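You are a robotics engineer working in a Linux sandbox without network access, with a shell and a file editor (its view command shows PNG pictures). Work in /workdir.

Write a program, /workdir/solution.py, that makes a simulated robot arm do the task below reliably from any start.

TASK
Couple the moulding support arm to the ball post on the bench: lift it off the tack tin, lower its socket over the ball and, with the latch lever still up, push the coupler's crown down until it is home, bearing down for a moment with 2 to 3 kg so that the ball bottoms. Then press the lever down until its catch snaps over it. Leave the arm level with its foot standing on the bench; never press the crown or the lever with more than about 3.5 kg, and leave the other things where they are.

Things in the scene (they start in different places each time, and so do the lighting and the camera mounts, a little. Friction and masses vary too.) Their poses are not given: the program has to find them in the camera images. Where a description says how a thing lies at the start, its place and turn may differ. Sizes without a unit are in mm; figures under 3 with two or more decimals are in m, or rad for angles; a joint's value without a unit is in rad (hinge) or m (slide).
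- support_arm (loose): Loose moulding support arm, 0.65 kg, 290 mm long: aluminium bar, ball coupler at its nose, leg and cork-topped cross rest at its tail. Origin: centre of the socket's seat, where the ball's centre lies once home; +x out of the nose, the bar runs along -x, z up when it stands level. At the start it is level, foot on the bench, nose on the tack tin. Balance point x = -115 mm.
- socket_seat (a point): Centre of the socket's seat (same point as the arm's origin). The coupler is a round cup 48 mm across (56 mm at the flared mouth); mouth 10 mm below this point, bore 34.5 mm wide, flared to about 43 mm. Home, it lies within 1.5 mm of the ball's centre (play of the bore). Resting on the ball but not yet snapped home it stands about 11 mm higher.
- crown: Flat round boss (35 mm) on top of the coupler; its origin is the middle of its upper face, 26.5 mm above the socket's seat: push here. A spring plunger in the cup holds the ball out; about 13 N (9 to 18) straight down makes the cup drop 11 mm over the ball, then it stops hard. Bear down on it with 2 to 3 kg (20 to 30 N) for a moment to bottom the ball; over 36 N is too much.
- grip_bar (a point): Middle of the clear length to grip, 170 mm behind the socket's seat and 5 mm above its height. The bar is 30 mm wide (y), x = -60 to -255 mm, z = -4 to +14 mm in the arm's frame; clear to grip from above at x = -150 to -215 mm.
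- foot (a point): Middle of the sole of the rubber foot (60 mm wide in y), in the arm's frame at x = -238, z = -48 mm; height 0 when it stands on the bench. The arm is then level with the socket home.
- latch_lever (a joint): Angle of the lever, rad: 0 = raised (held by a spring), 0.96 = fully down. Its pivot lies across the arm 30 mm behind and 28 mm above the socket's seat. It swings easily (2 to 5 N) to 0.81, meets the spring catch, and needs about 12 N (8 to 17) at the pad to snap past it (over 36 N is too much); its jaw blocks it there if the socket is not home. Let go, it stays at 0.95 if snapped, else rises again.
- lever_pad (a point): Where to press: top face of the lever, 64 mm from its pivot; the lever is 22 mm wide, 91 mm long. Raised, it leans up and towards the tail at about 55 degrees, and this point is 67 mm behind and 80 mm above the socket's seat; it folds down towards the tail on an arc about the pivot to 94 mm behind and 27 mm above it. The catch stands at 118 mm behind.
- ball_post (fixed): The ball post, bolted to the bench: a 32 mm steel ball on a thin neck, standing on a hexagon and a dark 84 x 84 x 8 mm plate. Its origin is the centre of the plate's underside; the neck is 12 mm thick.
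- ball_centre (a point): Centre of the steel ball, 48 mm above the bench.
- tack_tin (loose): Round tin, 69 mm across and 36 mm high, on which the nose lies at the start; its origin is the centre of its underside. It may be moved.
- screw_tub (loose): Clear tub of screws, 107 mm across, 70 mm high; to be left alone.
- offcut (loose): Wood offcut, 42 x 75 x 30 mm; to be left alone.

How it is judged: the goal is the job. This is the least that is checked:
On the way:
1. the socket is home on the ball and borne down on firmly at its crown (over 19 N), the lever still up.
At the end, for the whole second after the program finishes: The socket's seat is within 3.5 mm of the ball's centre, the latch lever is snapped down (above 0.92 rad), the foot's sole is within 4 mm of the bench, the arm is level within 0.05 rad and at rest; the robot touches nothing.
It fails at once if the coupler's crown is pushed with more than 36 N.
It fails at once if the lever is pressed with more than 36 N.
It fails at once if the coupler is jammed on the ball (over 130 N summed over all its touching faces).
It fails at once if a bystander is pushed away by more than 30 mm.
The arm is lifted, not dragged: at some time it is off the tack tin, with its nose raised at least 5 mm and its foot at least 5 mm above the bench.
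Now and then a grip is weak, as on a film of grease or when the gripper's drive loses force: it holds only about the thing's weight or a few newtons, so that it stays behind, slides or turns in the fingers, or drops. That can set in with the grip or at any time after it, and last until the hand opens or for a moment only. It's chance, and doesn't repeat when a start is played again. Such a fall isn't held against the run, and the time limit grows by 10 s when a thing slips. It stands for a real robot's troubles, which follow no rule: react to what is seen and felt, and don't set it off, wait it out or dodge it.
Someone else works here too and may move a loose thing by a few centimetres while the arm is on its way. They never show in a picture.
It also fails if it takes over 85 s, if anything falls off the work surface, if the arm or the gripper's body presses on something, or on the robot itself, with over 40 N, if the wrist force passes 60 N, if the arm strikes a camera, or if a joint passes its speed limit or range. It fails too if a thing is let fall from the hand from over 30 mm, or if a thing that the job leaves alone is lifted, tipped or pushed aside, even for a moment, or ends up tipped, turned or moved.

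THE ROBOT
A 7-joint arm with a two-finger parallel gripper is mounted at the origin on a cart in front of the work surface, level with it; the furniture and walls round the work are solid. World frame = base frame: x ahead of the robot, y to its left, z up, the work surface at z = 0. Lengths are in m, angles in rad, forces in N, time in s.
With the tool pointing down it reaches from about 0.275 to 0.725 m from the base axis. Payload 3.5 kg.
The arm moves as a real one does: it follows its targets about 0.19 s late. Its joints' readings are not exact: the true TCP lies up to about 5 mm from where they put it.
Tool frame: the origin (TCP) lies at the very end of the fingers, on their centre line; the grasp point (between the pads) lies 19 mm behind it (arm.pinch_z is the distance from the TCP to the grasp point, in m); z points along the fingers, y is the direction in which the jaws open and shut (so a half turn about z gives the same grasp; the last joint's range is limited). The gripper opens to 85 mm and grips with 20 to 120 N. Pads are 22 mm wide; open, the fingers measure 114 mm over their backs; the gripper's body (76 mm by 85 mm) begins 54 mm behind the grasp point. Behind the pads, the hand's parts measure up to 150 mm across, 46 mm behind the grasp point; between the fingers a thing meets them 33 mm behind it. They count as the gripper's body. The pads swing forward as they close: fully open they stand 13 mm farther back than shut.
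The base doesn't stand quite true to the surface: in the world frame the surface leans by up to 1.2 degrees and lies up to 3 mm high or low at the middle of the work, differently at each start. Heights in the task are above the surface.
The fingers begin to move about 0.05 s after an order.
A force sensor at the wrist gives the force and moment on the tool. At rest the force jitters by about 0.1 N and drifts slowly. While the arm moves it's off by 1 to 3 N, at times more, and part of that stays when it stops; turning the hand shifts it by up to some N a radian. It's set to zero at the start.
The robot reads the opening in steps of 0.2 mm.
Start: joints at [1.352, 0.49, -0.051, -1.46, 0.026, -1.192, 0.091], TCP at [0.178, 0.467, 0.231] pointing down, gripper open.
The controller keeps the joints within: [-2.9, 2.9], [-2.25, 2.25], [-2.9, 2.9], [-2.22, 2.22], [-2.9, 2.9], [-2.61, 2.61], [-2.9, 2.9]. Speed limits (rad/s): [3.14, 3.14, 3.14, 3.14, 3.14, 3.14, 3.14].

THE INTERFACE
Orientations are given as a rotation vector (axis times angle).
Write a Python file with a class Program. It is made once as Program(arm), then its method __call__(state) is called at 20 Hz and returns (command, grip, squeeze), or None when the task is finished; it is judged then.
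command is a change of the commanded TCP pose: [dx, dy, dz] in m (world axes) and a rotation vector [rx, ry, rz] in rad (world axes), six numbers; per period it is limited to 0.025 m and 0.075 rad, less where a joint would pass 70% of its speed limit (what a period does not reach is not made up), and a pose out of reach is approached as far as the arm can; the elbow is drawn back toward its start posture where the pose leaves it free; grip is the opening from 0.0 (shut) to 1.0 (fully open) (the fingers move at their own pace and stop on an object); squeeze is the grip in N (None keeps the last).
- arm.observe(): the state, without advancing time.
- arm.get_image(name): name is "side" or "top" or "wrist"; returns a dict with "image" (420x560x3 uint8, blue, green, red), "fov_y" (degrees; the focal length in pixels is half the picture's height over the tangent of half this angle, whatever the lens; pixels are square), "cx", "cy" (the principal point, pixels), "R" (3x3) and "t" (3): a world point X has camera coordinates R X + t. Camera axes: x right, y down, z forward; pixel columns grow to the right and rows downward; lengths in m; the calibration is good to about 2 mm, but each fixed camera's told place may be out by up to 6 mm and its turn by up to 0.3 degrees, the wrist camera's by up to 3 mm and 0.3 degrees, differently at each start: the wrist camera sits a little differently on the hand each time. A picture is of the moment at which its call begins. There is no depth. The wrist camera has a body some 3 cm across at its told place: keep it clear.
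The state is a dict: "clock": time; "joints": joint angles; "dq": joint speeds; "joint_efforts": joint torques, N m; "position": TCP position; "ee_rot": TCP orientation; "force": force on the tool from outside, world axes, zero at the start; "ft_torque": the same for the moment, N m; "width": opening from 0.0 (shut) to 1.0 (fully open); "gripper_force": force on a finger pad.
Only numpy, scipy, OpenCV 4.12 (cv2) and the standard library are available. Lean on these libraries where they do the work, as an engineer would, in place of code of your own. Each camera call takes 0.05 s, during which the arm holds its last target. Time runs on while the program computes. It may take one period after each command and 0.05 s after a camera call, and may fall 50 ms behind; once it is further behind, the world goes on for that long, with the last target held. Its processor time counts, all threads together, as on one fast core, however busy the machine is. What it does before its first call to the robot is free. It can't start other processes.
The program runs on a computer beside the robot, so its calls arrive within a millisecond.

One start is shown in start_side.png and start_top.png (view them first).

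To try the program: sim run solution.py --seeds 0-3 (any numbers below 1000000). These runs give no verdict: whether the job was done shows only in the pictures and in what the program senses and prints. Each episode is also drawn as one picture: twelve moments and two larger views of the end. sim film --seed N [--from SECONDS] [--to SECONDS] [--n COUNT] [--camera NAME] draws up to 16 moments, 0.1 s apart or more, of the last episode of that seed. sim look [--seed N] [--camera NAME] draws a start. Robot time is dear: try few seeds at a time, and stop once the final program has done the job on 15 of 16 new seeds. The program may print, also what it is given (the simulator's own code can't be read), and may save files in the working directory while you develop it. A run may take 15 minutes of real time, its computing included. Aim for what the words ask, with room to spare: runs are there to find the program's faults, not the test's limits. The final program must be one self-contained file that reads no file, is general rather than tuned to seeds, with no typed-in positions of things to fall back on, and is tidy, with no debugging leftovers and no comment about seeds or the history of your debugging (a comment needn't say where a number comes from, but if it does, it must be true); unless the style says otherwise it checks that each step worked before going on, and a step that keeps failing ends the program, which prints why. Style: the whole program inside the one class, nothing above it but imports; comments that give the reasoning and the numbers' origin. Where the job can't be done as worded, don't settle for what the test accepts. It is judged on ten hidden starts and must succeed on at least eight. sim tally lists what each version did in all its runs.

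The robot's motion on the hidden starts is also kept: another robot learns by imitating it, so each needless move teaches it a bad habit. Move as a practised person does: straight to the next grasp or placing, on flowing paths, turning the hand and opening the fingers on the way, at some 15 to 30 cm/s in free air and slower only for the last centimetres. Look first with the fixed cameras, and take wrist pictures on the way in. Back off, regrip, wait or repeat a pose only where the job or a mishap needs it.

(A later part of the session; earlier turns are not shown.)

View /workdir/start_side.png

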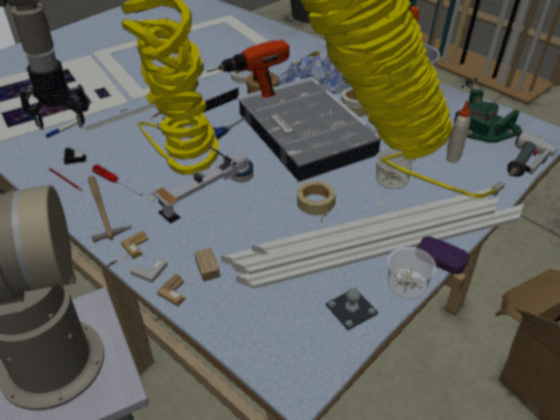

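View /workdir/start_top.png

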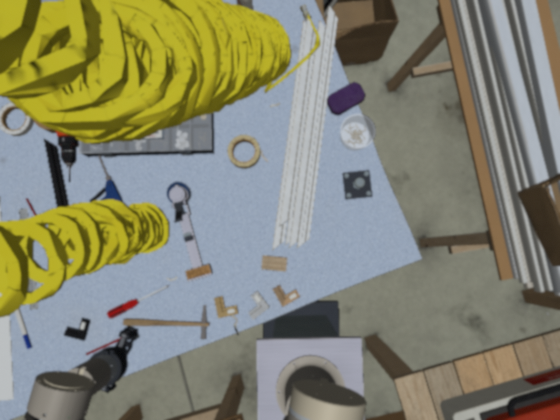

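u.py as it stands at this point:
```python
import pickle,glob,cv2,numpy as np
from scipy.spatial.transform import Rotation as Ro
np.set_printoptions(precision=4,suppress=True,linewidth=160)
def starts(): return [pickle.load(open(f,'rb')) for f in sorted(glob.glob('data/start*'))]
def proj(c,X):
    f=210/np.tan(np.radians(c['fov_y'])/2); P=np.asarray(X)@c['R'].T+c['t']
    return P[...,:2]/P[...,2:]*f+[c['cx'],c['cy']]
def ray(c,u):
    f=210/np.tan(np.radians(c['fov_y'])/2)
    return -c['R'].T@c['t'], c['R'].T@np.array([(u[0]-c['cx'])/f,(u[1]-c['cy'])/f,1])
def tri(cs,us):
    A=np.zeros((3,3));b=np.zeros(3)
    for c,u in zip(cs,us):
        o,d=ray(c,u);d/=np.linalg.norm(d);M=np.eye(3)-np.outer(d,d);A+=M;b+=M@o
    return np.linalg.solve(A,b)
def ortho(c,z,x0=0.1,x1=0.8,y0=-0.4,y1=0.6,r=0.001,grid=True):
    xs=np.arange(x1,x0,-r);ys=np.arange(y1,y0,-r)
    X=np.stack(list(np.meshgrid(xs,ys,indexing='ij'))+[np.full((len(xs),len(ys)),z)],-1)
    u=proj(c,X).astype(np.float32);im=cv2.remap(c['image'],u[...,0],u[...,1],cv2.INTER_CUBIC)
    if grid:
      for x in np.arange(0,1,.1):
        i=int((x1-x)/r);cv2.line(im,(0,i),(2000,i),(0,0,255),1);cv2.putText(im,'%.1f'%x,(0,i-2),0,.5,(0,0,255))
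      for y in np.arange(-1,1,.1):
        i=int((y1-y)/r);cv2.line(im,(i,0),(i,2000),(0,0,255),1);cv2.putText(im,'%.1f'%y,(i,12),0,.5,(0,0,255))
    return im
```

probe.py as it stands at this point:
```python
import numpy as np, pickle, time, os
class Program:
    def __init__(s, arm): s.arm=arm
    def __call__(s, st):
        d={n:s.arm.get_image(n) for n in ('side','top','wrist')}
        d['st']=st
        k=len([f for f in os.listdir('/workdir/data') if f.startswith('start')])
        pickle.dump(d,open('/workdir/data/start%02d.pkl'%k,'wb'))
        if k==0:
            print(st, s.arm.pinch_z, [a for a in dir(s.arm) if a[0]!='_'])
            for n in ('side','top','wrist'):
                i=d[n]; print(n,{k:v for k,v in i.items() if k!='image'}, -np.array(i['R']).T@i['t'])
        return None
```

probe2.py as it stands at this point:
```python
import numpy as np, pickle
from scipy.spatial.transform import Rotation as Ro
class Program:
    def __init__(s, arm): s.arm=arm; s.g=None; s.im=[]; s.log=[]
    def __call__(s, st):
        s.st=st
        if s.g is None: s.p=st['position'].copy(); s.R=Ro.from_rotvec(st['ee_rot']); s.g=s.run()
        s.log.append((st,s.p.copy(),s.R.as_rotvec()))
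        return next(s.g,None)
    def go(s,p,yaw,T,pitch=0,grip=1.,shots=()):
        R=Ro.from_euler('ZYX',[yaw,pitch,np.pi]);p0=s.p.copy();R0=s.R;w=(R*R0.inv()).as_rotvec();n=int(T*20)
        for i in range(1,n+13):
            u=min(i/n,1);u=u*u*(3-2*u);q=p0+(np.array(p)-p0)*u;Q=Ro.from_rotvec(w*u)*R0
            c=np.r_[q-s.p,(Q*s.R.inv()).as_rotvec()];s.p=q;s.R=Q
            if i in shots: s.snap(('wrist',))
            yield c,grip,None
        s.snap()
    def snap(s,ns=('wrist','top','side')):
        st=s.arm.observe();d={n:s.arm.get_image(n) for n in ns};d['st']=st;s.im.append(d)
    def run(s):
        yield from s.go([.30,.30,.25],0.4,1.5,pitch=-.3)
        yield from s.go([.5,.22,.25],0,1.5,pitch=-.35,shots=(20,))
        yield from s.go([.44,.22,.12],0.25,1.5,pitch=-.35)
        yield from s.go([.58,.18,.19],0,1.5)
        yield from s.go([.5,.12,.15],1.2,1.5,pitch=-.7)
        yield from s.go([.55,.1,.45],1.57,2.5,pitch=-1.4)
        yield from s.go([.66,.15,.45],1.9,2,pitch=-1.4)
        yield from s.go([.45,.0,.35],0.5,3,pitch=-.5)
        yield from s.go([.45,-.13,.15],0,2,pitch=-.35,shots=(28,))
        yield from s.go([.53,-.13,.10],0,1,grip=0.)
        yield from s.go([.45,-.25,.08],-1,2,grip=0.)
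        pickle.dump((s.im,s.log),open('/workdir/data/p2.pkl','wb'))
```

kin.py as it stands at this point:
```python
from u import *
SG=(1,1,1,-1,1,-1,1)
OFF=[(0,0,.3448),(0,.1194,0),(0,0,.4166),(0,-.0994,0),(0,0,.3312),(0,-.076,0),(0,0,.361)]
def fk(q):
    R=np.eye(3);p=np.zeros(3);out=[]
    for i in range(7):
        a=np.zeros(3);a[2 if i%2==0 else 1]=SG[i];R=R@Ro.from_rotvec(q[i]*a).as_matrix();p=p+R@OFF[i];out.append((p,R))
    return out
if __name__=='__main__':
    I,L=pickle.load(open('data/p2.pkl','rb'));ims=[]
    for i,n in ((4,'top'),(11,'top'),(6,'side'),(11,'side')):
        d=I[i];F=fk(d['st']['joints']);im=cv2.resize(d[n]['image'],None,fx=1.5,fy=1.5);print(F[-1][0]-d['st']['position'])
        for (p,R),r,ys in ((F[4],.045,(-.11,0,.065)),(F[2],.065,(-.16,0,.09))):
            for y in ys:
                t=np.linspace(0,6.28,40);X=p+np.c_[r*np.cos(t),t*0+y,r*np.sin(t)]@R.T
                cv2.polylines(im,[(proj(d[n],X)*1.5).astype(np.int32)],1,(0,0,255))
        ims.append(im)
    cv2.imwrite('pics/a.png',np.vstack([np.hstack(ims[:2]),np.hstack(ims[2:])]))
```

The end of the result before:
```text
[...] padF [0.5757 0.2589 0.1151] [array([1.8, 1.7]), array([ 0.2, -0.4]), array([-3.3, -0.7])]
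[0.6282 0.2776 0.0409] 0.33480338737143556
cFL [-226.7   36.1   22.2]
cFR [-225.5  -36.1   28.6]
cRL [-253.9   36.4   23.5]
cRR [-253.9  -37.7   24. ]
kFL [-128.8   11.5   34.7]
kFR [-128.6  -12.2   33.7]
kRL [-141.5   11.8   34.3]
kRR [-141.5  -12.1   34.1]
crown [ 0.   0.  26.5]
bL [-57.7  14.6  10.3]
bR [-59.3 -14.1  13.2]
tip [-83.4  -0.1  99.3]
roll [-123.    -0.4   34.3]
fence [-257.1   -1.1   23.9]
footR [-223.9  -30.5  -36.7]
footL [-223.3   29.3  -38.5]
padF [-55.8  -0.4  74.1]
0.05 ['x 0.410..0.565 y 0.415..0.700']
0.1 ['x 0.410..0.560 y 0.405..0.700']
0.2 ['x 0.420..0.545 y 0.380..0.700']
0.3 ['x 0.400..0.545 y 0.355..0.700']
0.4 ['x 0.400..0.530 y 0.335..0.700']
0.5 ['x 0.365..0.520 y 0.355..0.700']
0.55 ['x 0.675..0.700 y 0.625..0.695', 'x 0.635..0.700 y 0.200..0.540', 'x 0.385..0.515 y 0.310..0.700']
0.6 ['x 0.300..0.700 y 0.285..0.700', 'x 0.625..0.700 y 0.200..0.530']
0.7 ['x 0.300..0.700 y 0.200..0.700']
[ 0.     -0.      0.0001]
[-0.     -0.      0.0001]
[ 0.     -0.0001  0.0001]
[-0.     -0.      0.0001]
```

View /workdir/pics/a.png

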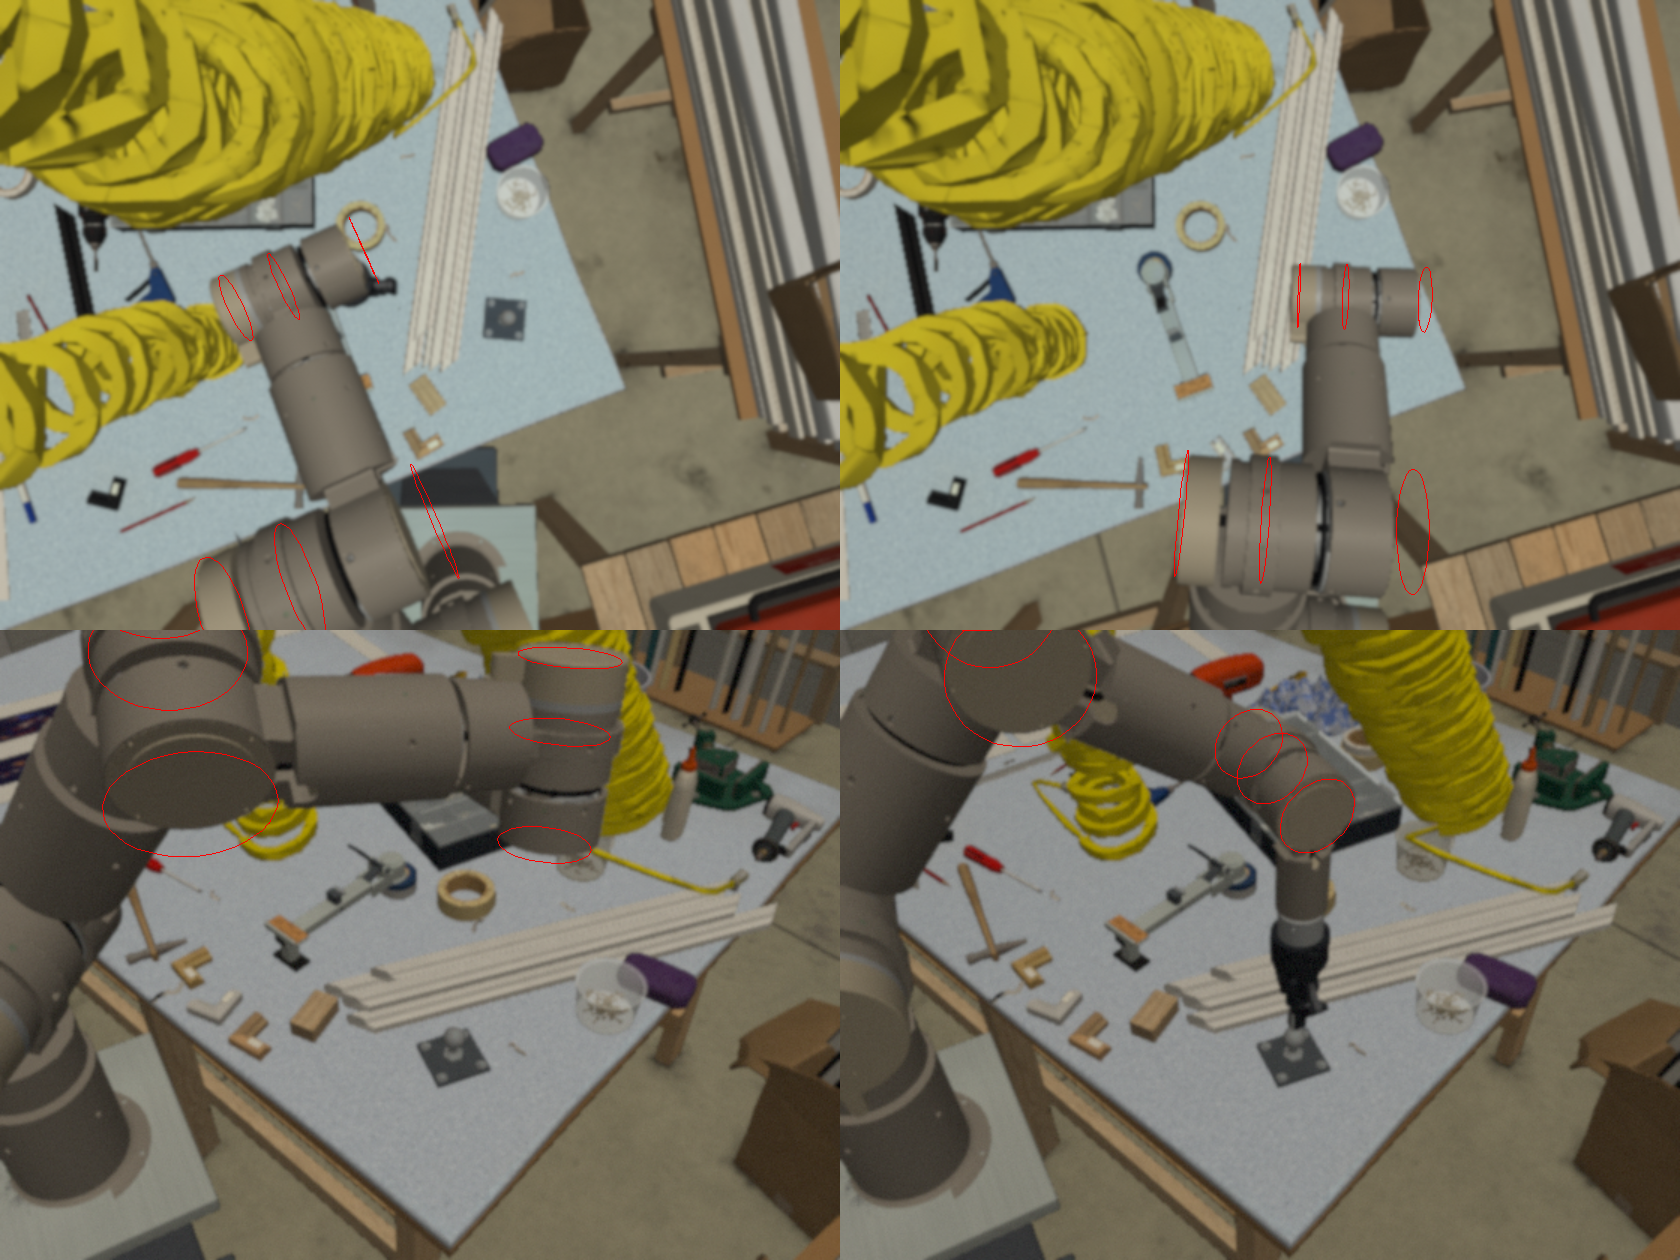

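```bash
cd /workdir; rm data/start*; cat > probe.py <<'E'
import numpy as np, pickle
class Program:
    def __init__(s, arm): s.arm=arm
    def __call__(s, st):
        d={n:s.arm.get_image(n) for n in ('side','top')}
        d['st']=st; k='%d'%(abs(d['top']['t'][0])*1e9)
        pickle.dump(d,open('/workdir/data/tmp%s.pkl'%k,'wb')); print('KEY',k)
E
sim run probe.py --seeds 0-39 > out.txt; python3 - <<'E'
import re,os
for s,k in re.findall(r'seed (\d+): ran.*?KEY (\d+)',open('out.txt').read(),re.S): os.rename('data/tmp%s.pkl'%k,'data/start%02d.pkl'%int(s))
s=open('probe2.py').read()
i=s.index('    def run(s)')
s=s[:i]+'''    def run(s):
        yield from s.go([.25,.47,.42],0.6,3,pitch=-.9)
        yield from s.go([.27,.47,.5],0,3,pitch=-1.5)
        pickle.dump((s.im,s.log),open('/workdir/data/p3.pkl','wb'))
'''
open('probe3.py','w').write(s)
E
ls data | wc -l; sim run probe3.py --seeds 1; cat > m.py <<'E'
from u import *
I,L=pickle.load(open('data/p3.pkl','rb'))
cv2.imwrite('pics/a.png',np.hstack([d['wrist']['image'] for d in I]))
D=starts()
ims=[ortho(d['top'],0.03,.2,.75,-.38,.52,.002,False) for d in D]
for i,m in enumerate(ims): cv2.putText(m,str(i),(5,20),0,.7,(0,0,255),2)
cv2.imwrite('pics/b.png',np.vstack([np.hstack(ims[i:i+5]) for i in range(0,40,5)]))
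E
python3 m.py
```

View /workdir/pics/a.png

View /workdir/pics/b.png

```text
41
seed 1: stopped at 2.28 s: the arm or the gripper's body pressed on something with over 40 N (arm upper2 on wall_mass_c1) (2.28 s)
  peaks (forces smoothed over 0.04 s; joint_speed as a share of its limit): {'wrist_N': 1.13, 'joint_speed': 0.31}
seed 1 drawn, picture: /workdir/pics/film_55_1.png
1 run
Traceback (most recent call last):
  File "/workdir/m.py", line 2, in <module>
    I,L=pickle.load(open('data/p3.pkl','rb'))
                    ~~~~^^^^^^^^^^^^^^^^^^^^
FileNotFoundError: [Errno 2] No such file or directory: 'data/p3.pkl'
```

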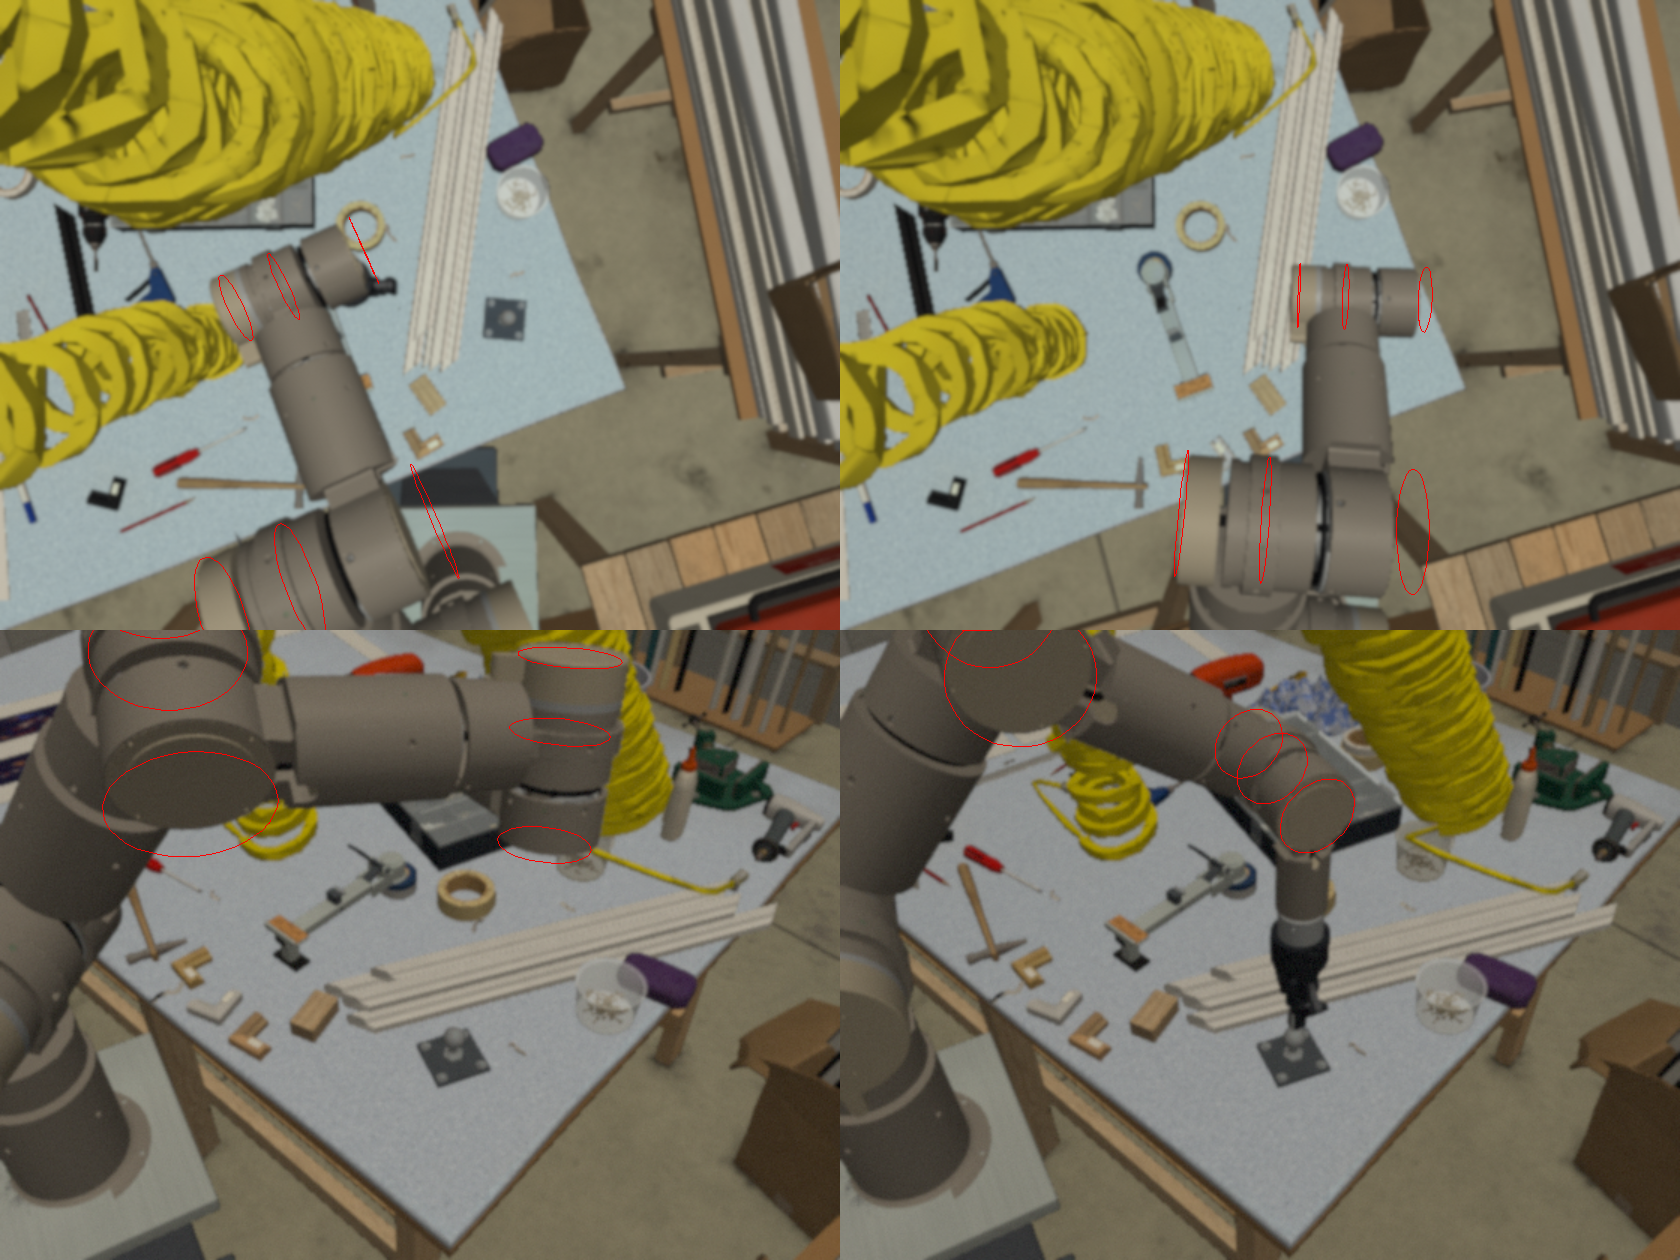

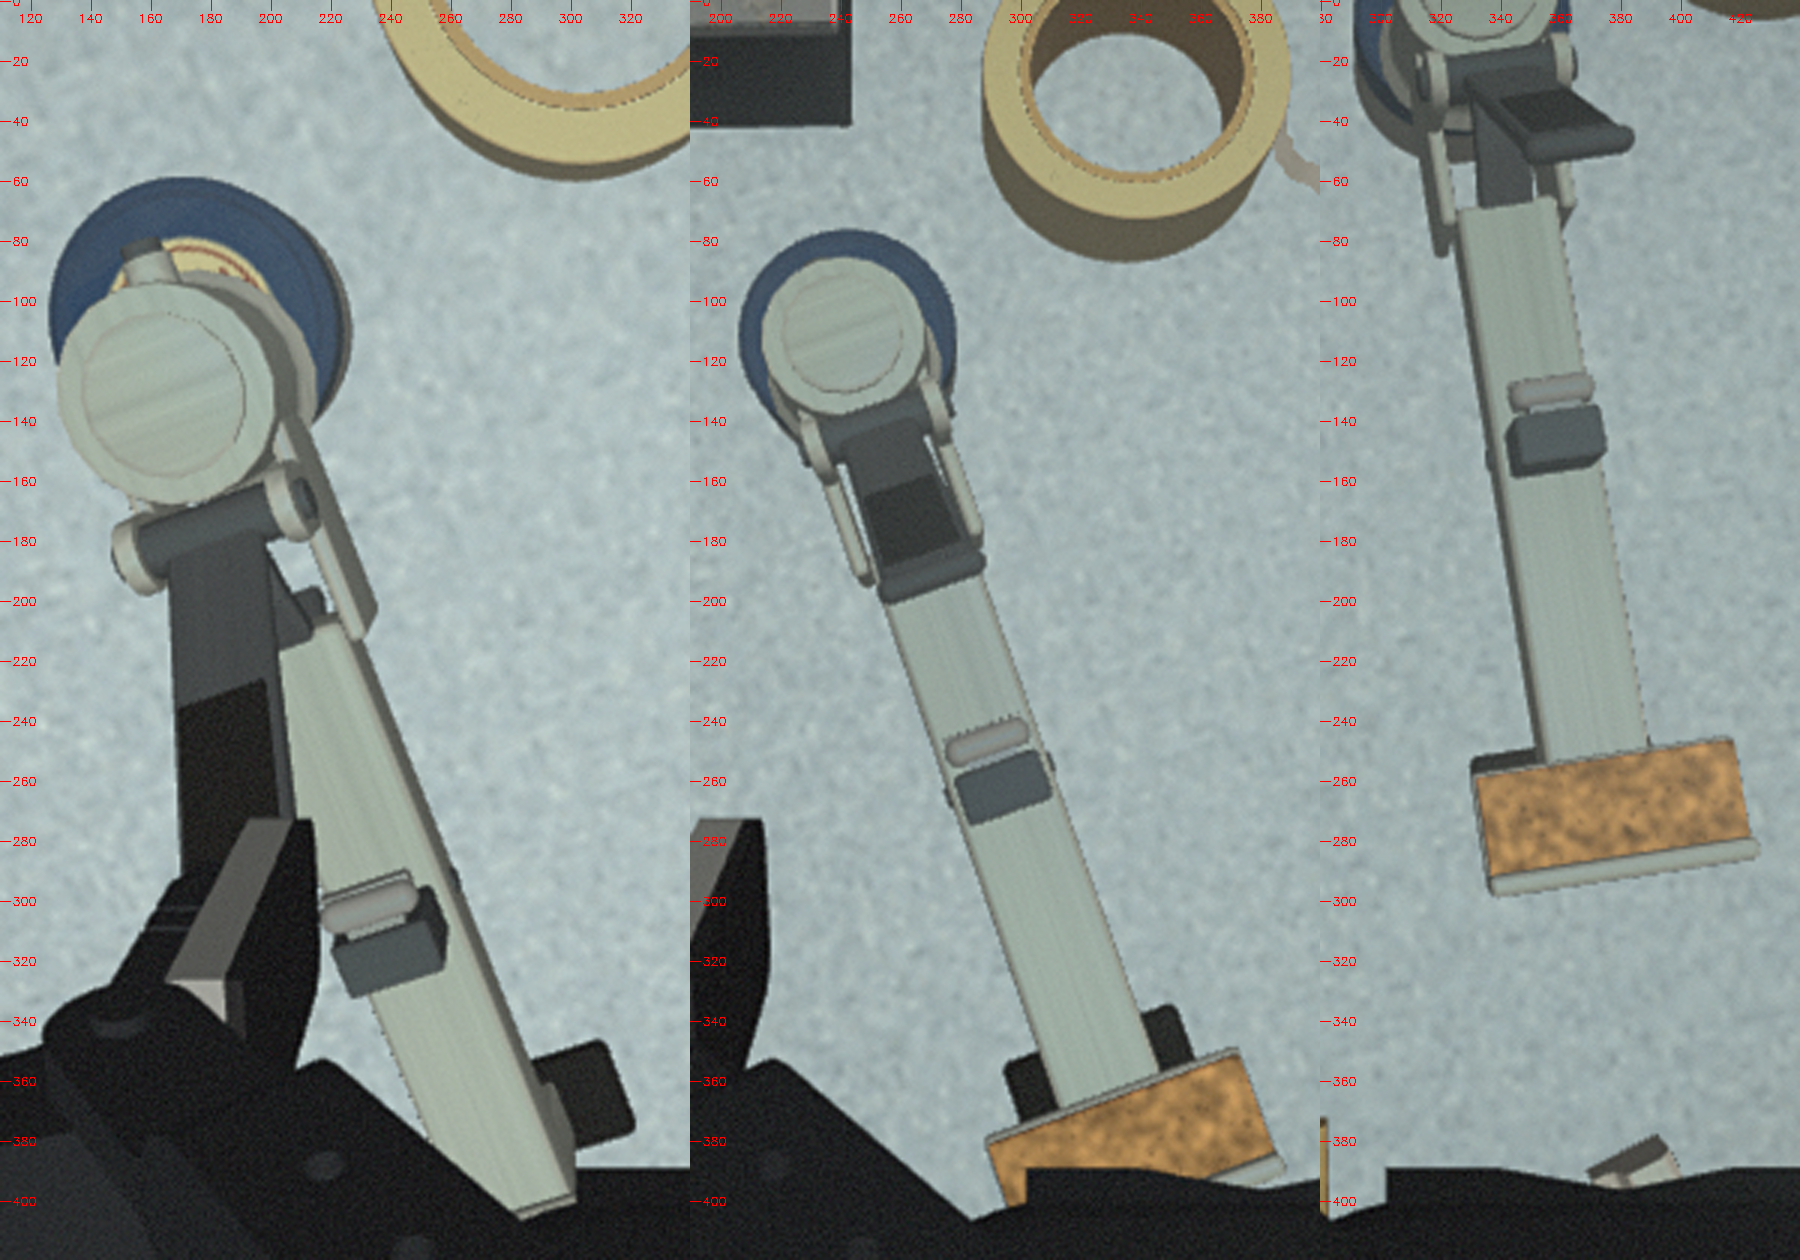

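```bash
cd /workdir; sed -i '2,3d' m.py; python3 m.py
```

View /workdir/pics/b.png

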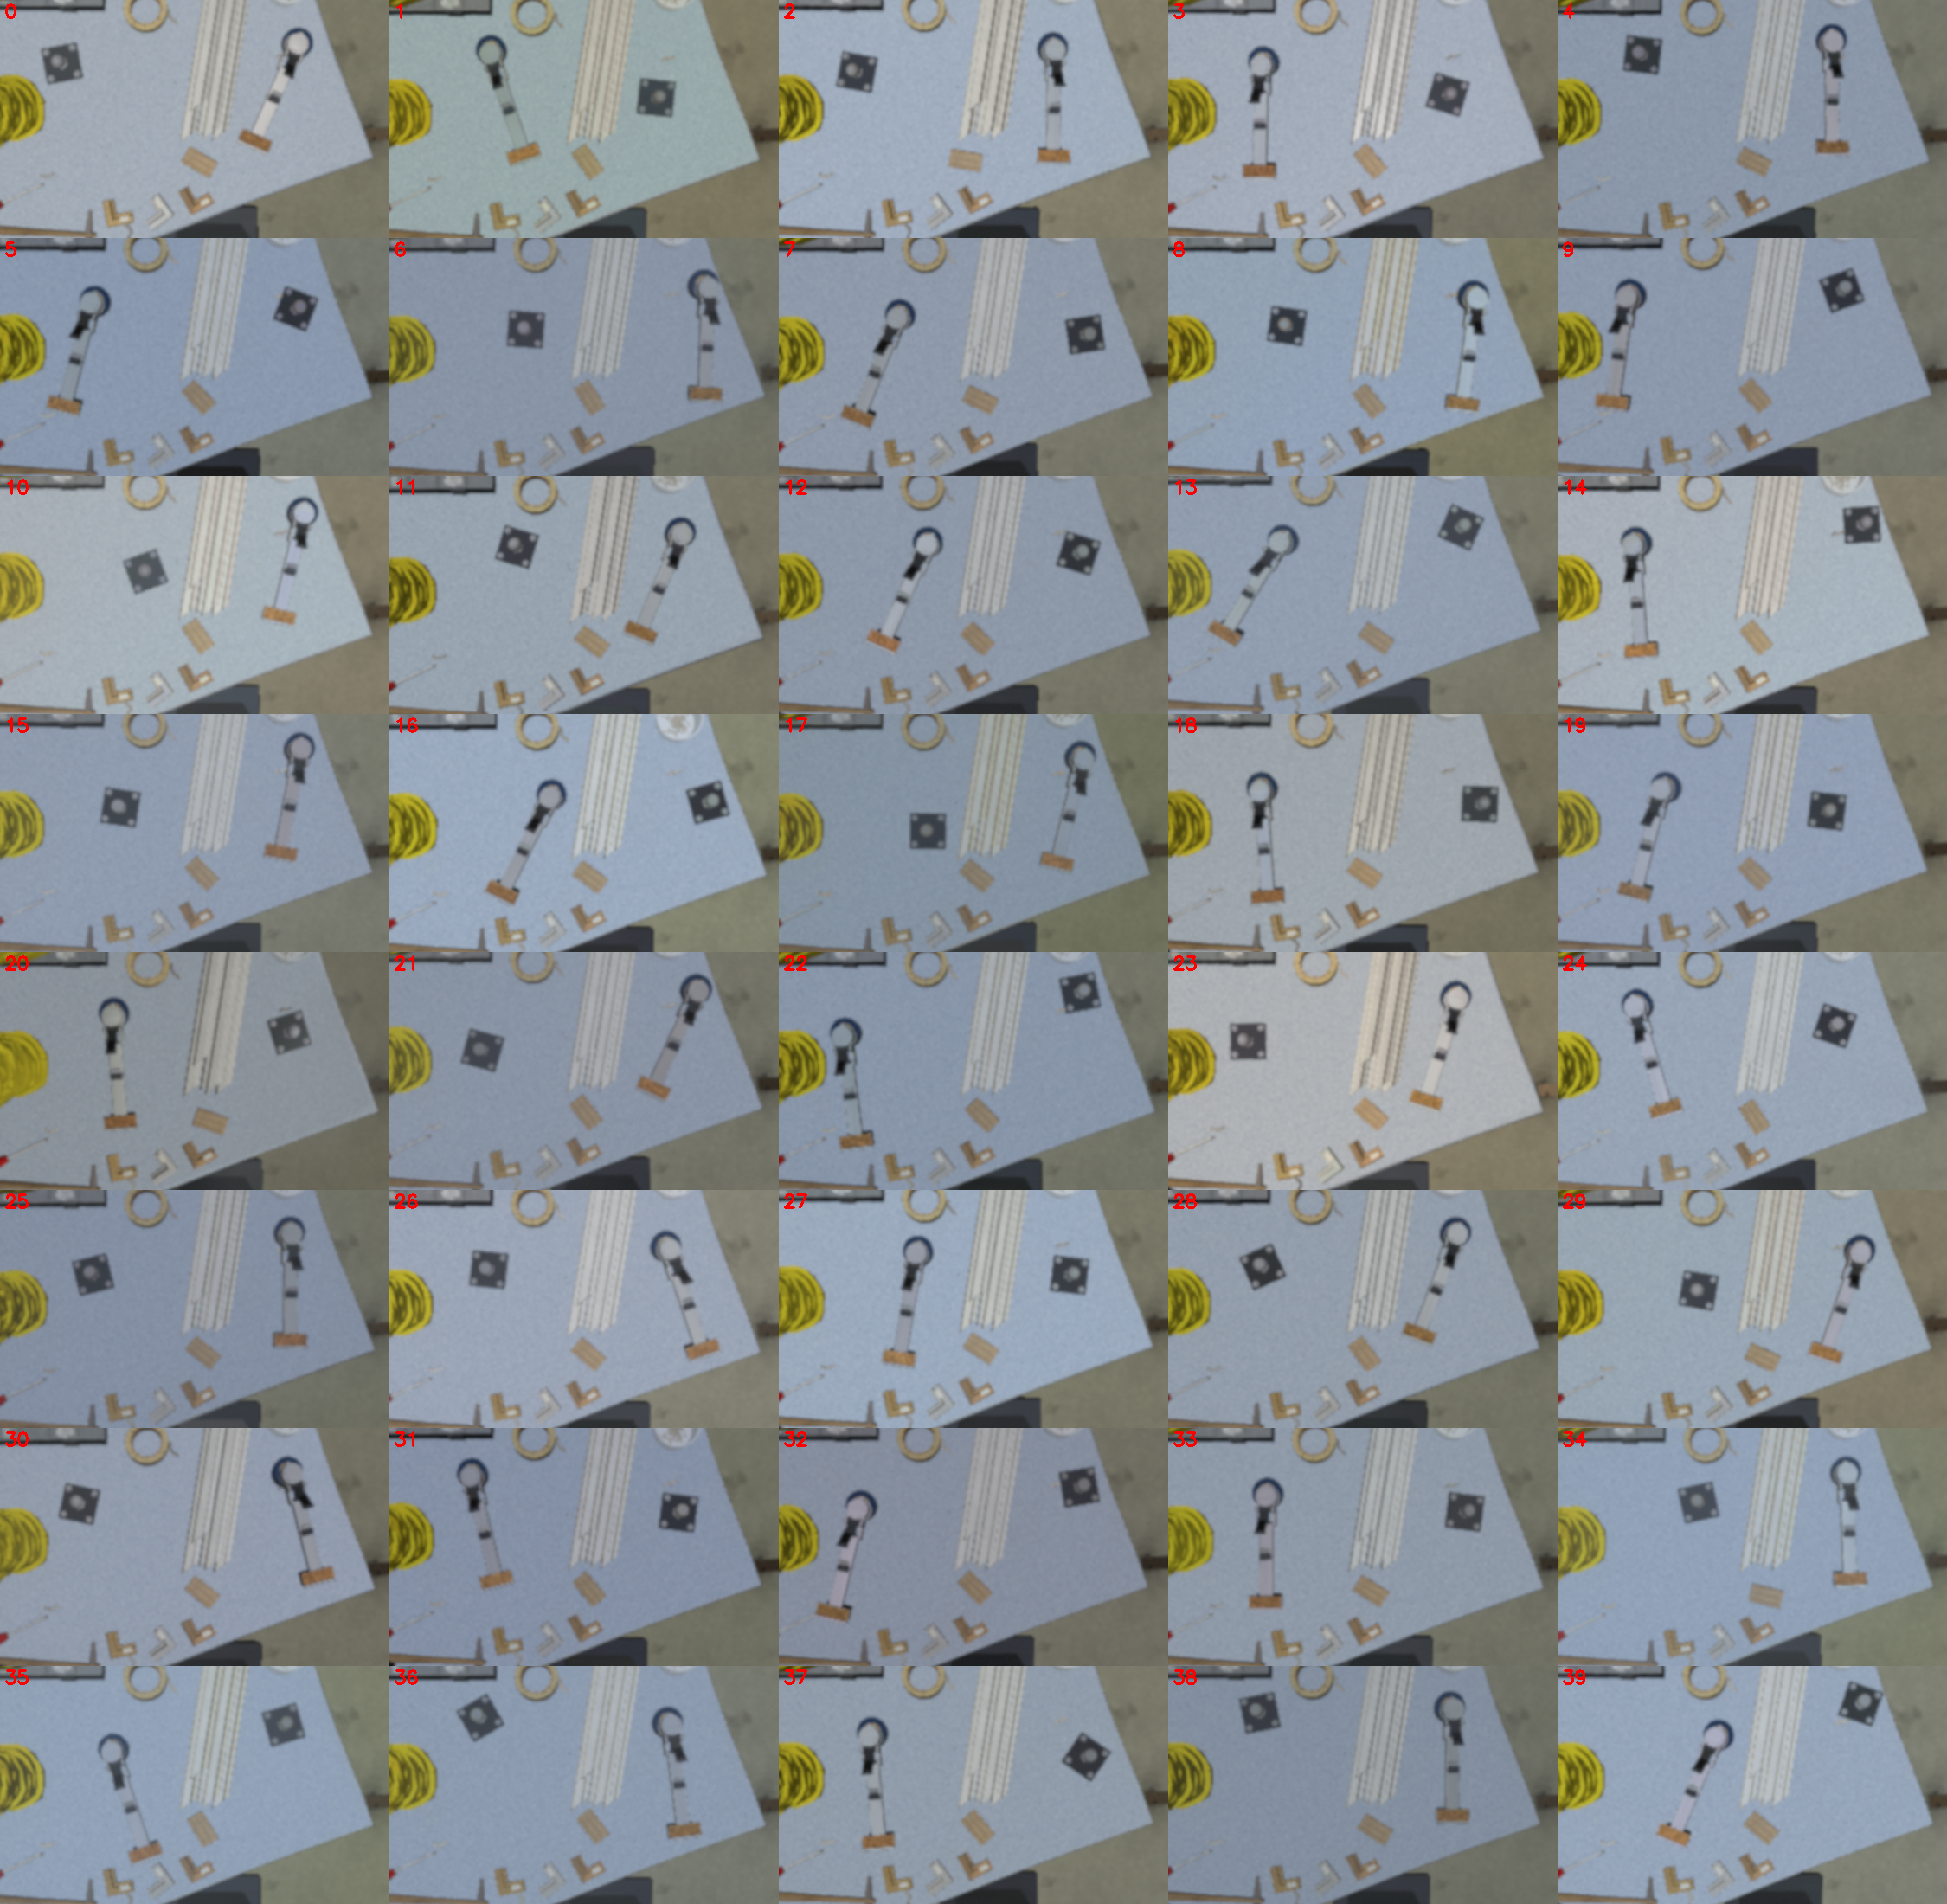

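```bash
cd /workdir; python3 - <<'E'
s=open('probe2.py').read()
i=s.index('    def run(s)')
s=s[:i].replace('n+13','n+4').replace('        s.snap()\n','')+'''    def run(s):
        yield from s.go([.40,.25,.25],1.3,2,grip=0)
        for z,pitch,xs in ((.05,-.6,(.49,.44)),(.12,-.7,(.43,.48,.53)),(.25,-.9,(.53,.47,.42)),(.42,-1.2,(.41,.46,.52)),(.56,-1.3,(.51,.45,.41))):
            for x in xs:
                yield from s.go([x,.335,z],1.45,1.6 if x==xs[0] else .8,pitch=pitch,grip=0)
                for i in range(3): yield np.zeros(6),0,None
                f0=s.st['force']
                while np.linalg.norm(s.st['force']-f0)<4 and s.p[1]<.47:
                    s.p[1]+=.0015; yield np.array([0,.0015,0,0,0,0]),0,None
                print(s.st['position'].round(3),(s.st['force']-f0).round(1))
                while s.p[1]>.34:
                    s.p[1]-=.01; yield np.array([0,-.01,0,0,0,0]),0,None
'''
open('probe3.py','w').write(s)
E
sim run probe3.py --seeds 10
```

```text
seed 10: ran (74.2 s)
  peaks (forces smoothed over 0.04 s; joint_speed as a share of its limit): {'wrist_N': 23.8, 'joint_speed': 0.32}
  printed:
    [0.491 0.403 0.05 ] [-1.2 -7.6  4.2]
    [0.441 0.426 0.05 ] [-0.7 -3.8  1.3]
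    [0.432 0.442 0.12 ] [ 0.1 -4.6  1.4]
    [0.481 0.414 0.12 ] [-0.5 -8.3  4. ]
    [0.531 0.419 0.12 ] [-1.6 -7.8  3.4]
    [0.531 0.426 0.25 ] [-0.1 -4.5  0.6]
    [0.472 0.418 0.25 ] [ -3.5 -13.7   6.9]
    [0.421 0.441 0.25 ] [-0.8 -7.6  2.4]
    [0.412 0.436 0.42 ] [ -2.2 -10.5   3.4]
    [0.461 0.408 0.421] [-0.6 -8.4  2.7]
    [0.522 0.42  0.42 ] [ 1.1 -4.9  0.8]
    [0.512 0.441 0.56 ] [ 1.  -3.9  0.7]
    [0.451 0.416 0.56 ] [-0.9 -5.9  1.1]
    [0.411 0.427 0.561] [-0.5 -4.7  1.1]
seed 10 drawn, picture: /workdir/pics/film_56_10.png
1 run
```

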